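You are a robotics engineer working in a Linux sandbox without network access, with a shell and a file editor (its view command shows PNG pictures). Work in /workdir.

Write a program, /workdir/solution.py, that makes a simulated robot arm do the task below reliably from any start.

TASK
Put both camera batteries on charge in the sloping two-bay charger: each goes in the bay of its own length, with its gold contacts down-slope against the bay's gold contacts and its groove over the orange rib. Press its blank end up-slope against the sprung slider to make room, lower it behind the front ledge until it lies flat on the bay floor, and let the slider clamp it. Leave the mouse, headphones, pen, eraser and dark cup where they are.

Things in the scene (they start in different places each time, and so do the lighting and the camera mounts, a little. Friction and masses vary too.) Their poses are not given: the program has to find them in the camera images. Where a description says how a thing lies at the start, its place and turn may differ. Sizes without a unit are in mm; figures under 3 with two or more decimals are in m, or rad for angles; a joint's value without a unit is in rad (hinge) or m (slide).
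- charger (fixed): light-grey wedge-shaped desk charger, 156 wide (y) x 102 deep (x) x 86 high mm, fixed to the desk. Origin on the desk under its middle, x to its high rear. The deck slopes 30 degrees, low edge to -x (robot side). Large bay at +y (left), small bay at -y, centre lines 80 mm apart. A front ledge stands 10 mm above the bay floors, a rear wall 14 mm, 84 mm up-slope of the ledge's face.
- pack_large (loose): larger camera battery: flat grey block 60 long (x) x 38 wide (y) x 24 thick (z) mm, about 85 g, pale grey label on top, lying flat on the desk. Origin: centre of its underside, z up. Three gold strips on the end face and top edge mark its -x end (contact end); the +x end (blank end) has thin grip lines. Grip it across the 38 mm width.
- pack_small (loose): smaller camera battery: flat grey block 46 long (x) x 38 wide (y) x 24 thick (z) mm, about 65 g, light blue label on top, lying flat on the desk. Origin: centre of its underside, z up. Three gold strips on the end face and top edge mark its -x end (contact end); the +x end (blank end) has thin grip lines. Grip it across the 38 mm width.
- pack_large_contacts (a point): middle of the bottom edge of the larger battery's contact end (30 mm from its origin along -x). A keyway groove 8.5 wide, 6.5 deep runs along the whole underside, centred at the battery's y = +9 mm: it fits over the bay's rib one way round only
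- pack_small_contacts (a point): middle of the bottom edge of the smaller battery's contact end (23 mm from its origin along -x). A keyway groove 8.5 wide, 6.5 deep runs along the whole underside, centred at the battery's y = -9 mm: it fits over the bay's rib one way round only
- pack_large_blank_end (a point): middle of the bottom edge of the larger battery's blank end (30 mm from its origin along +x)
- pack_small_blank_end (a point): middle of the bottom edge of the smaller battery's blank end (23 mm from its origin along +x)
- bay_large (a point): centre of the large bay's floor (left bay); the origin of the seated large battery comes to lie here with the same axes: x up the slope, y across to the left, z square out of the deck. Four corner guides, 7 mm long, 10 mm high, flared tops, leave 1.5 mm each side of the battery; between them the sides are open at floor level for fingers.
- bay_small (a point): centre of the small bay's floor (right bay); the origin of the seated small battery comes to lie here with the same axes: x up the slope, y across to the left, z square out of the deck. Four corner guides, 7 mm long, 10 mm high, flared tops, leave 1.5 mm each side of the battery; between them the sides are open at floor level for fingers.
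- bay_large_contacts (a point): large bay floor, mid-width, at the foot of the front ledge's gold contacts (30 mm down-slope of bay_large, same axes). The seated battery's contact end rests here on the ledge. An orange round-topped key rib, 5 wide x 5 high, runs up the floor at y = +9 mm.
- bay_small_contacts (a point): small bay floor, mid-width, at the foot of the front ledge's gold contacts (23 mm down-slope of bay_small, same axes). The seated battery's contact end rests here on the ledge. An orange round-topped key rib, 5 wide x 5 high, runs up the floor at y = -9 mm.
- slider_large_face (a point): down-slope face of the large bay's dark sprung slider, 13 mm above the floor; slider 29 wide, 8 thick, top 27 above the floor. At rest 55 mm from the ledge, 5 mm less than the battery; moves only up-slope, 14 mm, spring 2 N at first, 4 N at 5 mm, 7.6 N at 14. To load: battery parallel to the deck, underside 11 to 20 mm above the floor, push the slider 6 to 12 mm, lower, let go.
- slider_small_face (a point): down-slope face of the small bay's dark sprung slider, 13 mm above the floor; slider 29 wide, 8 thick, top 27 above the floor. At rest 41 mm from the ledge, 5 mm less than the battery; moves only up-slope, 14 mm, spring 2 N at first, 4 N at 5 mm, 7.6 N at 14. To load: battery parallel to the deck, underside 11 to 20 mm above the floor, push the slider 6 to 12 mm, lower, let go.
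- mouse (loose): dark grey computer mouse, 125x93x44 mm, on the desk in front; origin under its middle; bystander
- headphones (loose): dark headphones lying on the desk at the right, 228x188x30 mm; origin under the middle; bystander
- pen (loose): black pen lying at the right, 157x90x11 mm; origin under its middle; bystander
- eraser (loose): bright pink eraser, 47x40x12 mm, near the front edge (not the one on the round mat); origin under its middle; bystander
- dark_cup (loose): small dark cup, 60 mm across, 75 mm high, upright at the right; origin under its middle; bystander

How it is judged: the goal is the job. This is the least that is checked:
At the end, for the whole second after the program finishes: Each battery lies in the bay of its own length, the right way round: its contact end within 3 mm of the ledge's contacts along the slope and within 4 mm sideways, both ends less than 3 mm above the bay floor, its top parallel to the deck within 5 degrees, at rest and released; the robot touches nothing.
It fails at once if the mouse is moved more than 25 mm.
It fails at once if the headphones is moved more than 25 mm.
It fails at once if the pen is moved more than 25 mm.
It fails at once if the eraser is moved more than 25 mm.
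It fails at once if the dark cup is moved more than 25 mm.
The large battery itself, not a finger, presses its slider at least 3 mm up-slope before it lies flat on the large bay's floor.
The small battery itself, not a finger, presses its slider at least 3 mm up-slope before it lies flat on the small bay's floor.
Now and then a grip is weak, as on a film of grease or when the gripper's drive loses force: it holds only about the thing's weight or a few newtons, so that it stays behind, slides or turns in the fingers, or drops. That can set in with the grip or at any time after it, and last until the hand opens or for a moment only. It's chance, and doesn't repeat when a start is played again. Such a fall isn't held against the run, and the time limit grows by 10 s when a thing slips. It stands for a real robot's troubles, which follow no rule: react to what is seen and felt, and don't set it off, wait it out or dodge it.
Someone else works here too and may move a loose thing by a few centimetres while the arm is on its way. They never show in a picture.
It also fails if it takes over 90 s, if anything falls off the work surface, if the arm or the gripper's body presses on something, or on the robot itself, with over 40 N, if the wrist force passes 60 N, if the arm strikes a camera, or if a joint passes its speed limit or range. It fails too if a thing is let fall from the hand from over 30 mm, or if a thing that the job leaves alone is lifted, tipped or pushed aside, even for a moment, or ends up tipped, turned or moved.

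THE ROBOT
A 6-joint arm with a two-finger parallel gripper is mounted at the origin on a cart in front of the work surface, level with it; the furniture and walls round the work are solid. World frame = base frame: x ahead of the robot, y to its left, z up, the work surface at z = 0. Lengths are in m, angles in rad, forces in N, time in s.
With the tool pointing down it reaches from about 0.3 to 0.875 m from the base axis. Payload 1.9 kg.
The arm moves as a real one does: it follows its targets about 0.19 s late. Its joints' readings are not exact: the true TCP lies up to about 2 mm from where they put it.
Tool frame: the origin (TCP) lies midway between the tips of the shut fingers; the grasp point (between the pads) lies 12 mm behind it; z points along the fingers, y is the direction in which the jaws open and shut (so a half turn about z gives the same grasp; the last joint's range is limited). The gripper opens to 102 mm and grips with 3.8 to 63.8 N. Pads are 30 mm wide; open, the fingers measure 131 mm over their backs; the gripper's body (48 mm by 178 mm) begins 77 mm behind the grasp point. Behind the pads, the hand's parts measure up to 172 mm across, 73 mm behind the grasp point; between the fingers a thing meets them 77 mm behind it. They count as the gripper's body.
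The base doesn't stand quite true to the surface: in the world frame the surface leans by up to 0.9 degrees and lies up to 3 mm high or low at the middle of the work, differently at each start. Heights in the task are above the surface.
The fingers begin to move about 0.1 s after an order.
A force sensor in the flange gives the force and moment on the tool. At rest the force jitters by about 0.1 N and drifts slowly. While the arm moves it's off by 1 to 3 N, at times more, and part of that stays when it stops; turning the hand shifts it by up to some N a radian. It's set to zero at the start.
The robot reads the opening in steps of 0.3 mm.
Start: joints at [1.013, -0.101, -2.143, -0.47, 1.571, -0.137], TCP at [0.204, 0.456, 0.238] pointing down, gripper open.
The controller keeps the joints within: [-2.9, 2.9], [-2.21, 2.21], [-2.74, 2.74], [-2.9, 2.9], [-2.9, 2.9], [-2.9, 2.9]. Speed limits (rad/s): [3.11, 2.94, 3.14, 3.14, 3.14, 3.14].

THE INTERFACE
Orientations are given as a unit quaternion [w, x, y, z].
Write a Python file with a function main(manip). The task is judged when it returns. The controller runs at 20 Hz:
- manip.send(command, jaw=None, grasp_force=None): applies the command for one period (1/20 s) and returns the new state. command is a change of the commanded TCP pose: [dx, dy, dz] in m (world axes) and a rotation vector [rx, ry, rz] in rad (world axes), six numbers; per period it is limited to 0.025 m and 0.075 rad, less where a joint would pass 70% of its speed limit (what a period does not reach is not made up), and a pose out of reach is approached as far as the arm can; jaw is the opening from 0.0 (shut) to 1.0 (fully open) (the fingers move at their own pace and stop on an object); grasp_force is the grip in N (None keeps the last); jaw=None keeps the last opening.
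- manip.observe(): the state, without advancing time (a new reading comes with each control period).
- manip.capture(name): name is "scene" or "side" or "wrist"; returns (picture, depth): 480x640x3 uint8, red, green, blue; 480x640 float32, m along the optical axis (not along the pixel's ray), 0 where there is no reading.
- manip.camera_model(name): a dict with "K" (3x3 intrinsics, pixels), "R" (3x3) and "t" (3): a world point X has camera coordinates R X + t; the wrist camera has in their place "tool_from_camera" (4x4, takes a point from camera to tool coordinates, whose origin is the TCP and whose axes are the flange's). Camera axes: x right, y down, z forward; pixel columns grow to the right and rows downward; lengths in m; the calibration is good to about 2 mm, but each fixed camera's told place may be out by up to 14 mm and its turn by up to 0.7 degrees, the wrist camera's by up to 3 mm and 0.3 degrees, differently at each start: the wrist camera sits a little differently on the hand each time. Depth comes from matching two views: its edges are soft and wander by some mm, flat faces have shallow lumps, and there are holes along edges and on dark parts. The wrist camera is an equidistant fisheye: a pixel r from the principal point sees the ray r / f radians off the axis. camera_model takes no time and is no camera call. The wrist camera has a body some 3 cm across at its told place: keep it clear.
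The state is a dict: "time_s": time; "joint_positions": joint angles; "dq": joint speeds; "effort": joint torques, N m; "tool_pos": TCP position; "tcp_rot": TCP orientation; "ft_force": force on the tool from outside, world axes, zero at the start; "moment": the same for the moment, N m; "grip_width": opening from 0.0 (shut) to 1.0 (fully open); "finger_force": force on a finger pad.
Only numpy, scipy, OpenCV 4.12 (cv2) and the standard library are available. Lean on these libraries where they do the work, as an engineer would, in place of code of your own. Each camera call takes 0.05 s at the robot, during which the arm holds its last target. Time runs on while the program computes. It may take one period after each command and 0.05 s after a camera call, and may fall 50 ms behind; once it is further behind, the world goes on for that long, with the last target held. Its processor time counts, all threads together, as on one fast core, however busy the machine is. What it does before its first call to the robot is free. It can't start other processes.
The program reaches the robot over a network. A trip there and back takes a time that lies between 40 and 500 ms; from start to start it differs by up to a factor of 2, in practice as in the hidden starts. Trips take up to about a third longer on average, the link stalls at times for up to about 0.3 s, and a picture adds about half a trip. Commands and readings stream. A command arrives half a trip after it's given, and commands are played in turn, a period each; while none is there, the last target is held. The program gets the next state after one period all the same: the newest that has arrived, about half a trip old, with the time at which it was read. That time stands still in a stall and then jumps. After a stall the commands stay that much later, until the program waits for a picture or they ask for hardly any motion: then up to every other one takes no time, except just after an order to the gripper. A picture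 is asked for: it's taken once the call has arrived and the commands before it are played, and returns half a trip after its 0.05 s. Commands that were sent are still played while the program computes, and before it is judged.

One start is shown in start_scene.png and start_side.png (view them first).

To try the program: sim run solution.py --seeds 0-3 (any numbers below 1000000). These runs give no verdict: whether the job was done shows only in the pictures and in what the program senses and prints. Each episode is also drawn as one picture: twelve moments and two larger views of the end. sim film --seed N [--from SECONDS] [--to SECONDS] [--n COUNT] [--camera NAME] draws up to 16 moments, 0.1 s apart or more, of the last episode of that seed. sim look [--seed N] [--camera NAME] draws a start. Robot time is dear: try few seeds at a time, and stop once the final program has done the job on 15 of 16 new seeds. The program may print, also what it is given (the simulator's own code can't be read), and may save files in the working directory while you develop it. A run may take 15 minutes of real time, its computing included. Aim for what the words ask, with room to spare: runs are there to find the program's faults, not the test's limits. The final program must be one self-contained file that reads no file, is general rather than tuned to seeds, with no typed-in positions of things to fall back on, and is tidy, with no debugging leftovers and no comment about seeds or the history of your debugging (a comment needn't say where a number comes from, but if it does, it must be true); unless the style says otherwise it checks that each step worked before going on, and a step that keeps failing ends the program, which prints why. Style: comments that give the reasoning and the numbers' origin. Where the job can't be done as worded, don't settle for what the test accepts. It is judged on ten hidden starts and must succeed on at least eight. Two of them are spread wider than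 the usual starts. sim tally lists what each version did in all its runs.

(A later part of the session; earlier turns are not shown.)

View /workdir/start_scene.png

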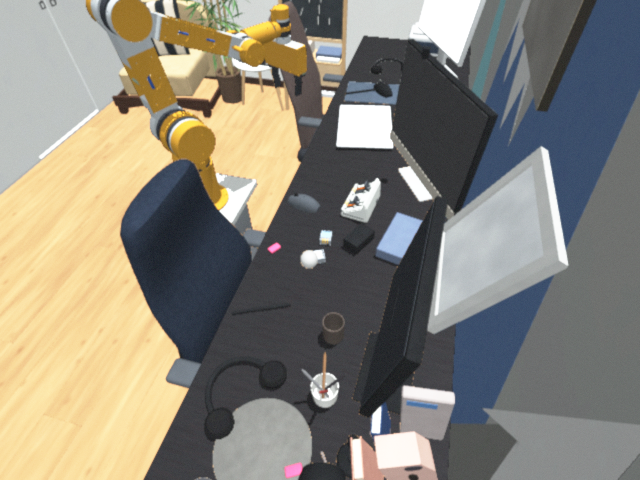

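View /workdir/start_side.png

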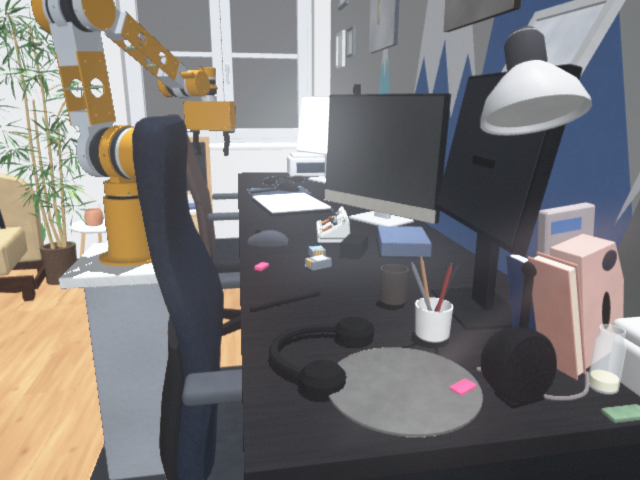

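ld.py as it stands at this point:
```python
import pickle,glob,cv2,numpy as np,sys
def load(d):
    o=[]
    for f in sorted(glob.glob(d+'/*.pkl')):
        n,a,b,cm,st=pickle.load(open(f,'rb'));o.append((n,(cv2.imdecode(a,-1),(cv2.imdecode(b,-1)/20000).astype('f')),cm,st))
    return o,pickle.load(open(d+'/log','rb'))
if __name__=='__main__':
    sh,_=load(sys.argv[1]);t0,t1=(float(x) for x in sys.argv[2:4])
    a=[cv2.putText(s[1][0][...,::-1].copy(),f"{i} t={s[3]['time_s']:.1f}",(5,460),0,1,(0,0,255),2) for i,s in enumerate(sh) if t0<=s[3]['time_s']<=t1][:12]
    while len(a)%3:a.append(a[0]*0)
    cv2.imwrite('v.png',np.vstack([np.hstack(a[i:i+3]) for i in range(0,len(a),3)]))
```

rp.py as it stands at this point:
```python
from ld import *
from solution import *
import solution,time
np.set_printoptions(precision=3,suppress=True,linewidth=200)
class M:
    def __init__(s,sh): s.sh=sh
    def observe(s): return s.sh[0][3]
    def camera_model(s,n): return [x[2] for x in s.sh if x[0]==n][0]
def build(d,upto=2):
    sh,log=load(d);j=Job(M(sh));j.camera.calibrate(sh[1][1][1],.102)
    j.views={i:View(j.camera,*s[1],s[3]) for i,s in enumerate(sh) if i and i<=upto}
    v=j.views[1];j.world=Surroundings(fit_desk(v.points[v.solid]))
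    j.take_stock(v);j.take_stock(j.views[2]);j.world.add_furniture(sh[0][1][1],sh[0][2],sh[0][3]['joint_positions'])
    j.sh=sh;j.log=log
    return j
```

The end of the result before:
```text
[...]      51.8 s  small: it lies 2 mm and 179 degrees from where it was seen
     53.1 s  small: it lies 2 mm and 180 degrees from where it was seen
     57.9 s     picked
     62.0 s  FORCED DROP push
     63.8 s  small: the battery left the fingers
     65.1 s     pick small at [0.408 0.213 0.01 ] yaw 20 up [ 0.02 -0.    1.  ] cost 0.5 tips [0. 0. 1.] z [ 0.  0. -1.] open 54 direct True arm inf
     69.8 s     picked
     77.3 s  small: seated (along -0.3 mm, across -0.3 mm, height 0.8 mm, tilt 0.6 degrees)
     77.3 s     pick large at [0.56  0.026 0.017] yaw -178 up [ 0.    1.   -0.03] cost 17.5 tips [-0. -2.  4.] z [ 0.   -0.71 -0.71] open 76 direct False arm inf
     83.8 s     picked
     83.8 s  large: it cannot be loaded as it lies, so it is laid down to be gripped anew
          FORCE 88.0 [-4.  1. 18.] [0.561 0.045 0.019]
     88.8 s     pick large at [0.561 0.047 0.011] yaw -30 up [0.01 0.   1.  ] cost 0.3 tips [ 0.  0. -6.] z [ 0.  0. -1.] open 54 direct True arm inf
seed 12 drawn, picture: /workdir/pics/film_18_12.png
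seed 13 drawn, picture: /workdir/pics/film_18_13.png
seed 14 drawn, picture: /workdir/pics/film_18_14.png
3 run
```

```bash
cd /workdir; python3 ld.py d/r_265493_2029 13 41; cp v.png v2.png; python3 ld.py d/r_265493_2027 31 46
```

View /workdir/v2.png

View /workdir/v.png

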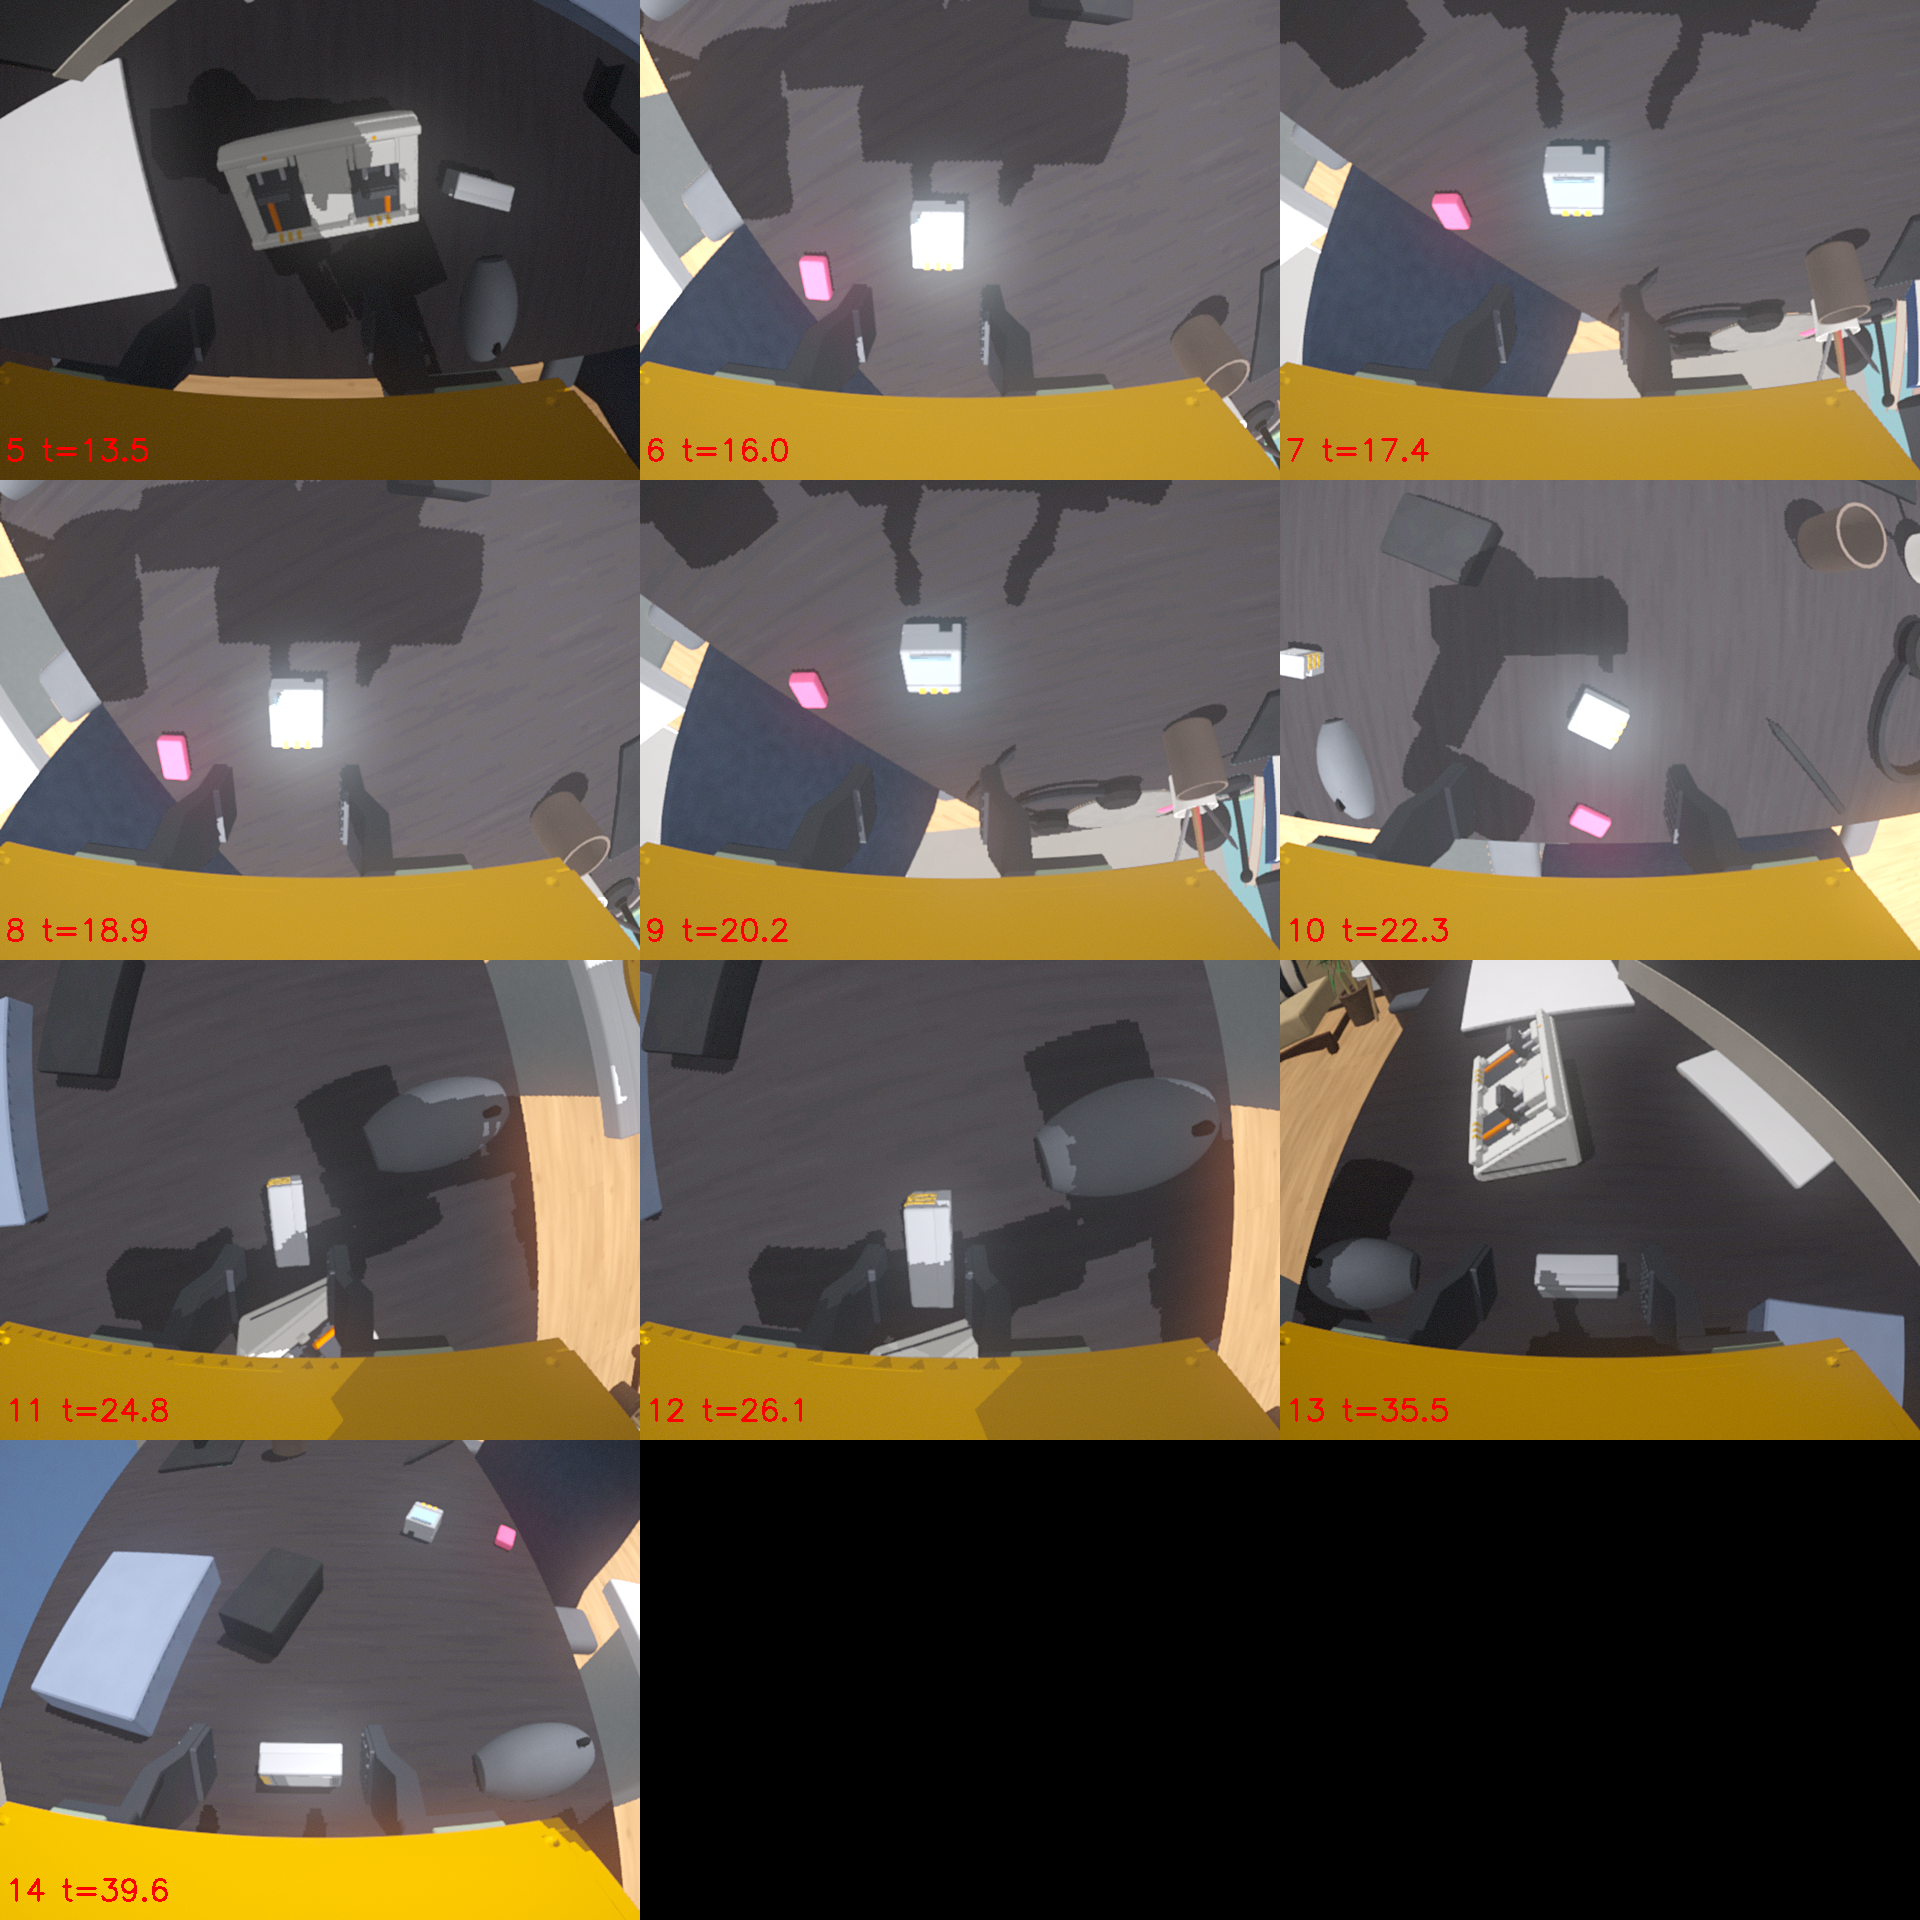

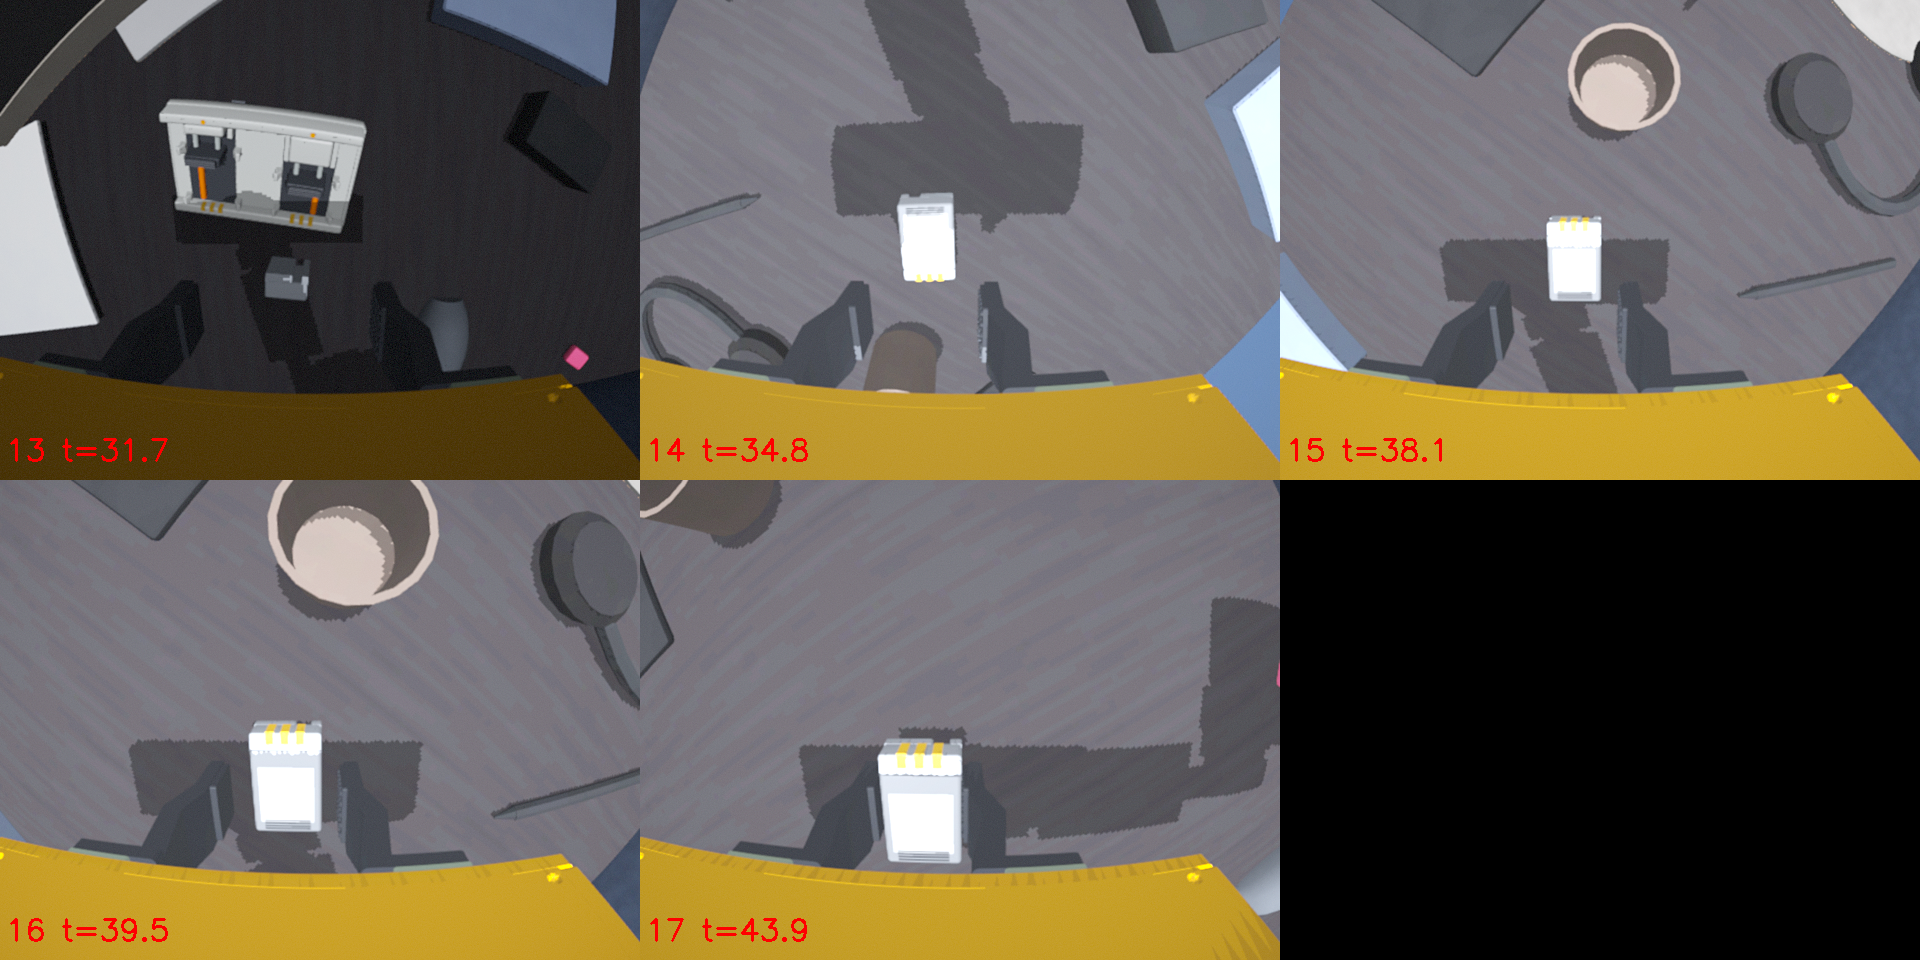

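```bash
cd /workdir; python3 -c "
from rp import *
sh,_=load('d/r_265493_2029')
o=[]
for i,(u,v) in ((6,(298,250)),(10,(325,240)),(7,(297,195)),(14,(290,325)),(2,(0,0))):
  im=sh[i][1][0]
  if i==2:
    j=build('d/r_265493_2029');u,v=j.views[2].project(j.batteries['small'][:3,3]).astype(int)
  c=im[v-35:v+35,u-35:u+35].astype('f');ch=(c[...,0]+c[...,1])/2-c[...,2]
  k=np.unravel_index(ch.argmax(),ch.shape);print(i,c[k],np.percentile(ch,[5,50,90,97,99]))
  o.append(cv2.resize(np.vstack([c[...,::-1],np.dstack([np.clip(ch*3,0,255)]*3)]).astype('uint8'),None,fx=5,fy=5,interpolation=0))
cv2.imwrite('v.png',np.hstack(o))
print(sh[6][1][0][258:274,296])
"
```

View /workdir/v.png

```text
6 [255. 255. 176.] [-9.     0.     0.     5.015 56.   ]
10 [255. 255. 179.] [-10.5  -7.    0.    0.   35. ]
7 [255. 255. 121.] [-16.5   -11.     -3.     18.015 109.505]
14 [188. 157.  85.] [-8.5   -5.     1.     3.    52.015]
2 [255. 241. 145.] [-10.5    -7.     -0.5     0.     62.505]
[[255 255 255]
 [255 255 255]
 [255 255 255]
 [255 255 255]
 [255 255 255]
 [255 255 212]
 [255 255 202]
 [255 255 208]
 [255 255 212]
 [255 255 210]
 [255 255 200]
 [255 255 183]
 [211 189 168]
 [158 157 164]
 [157 158 166]
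 [156 156 163]]
```

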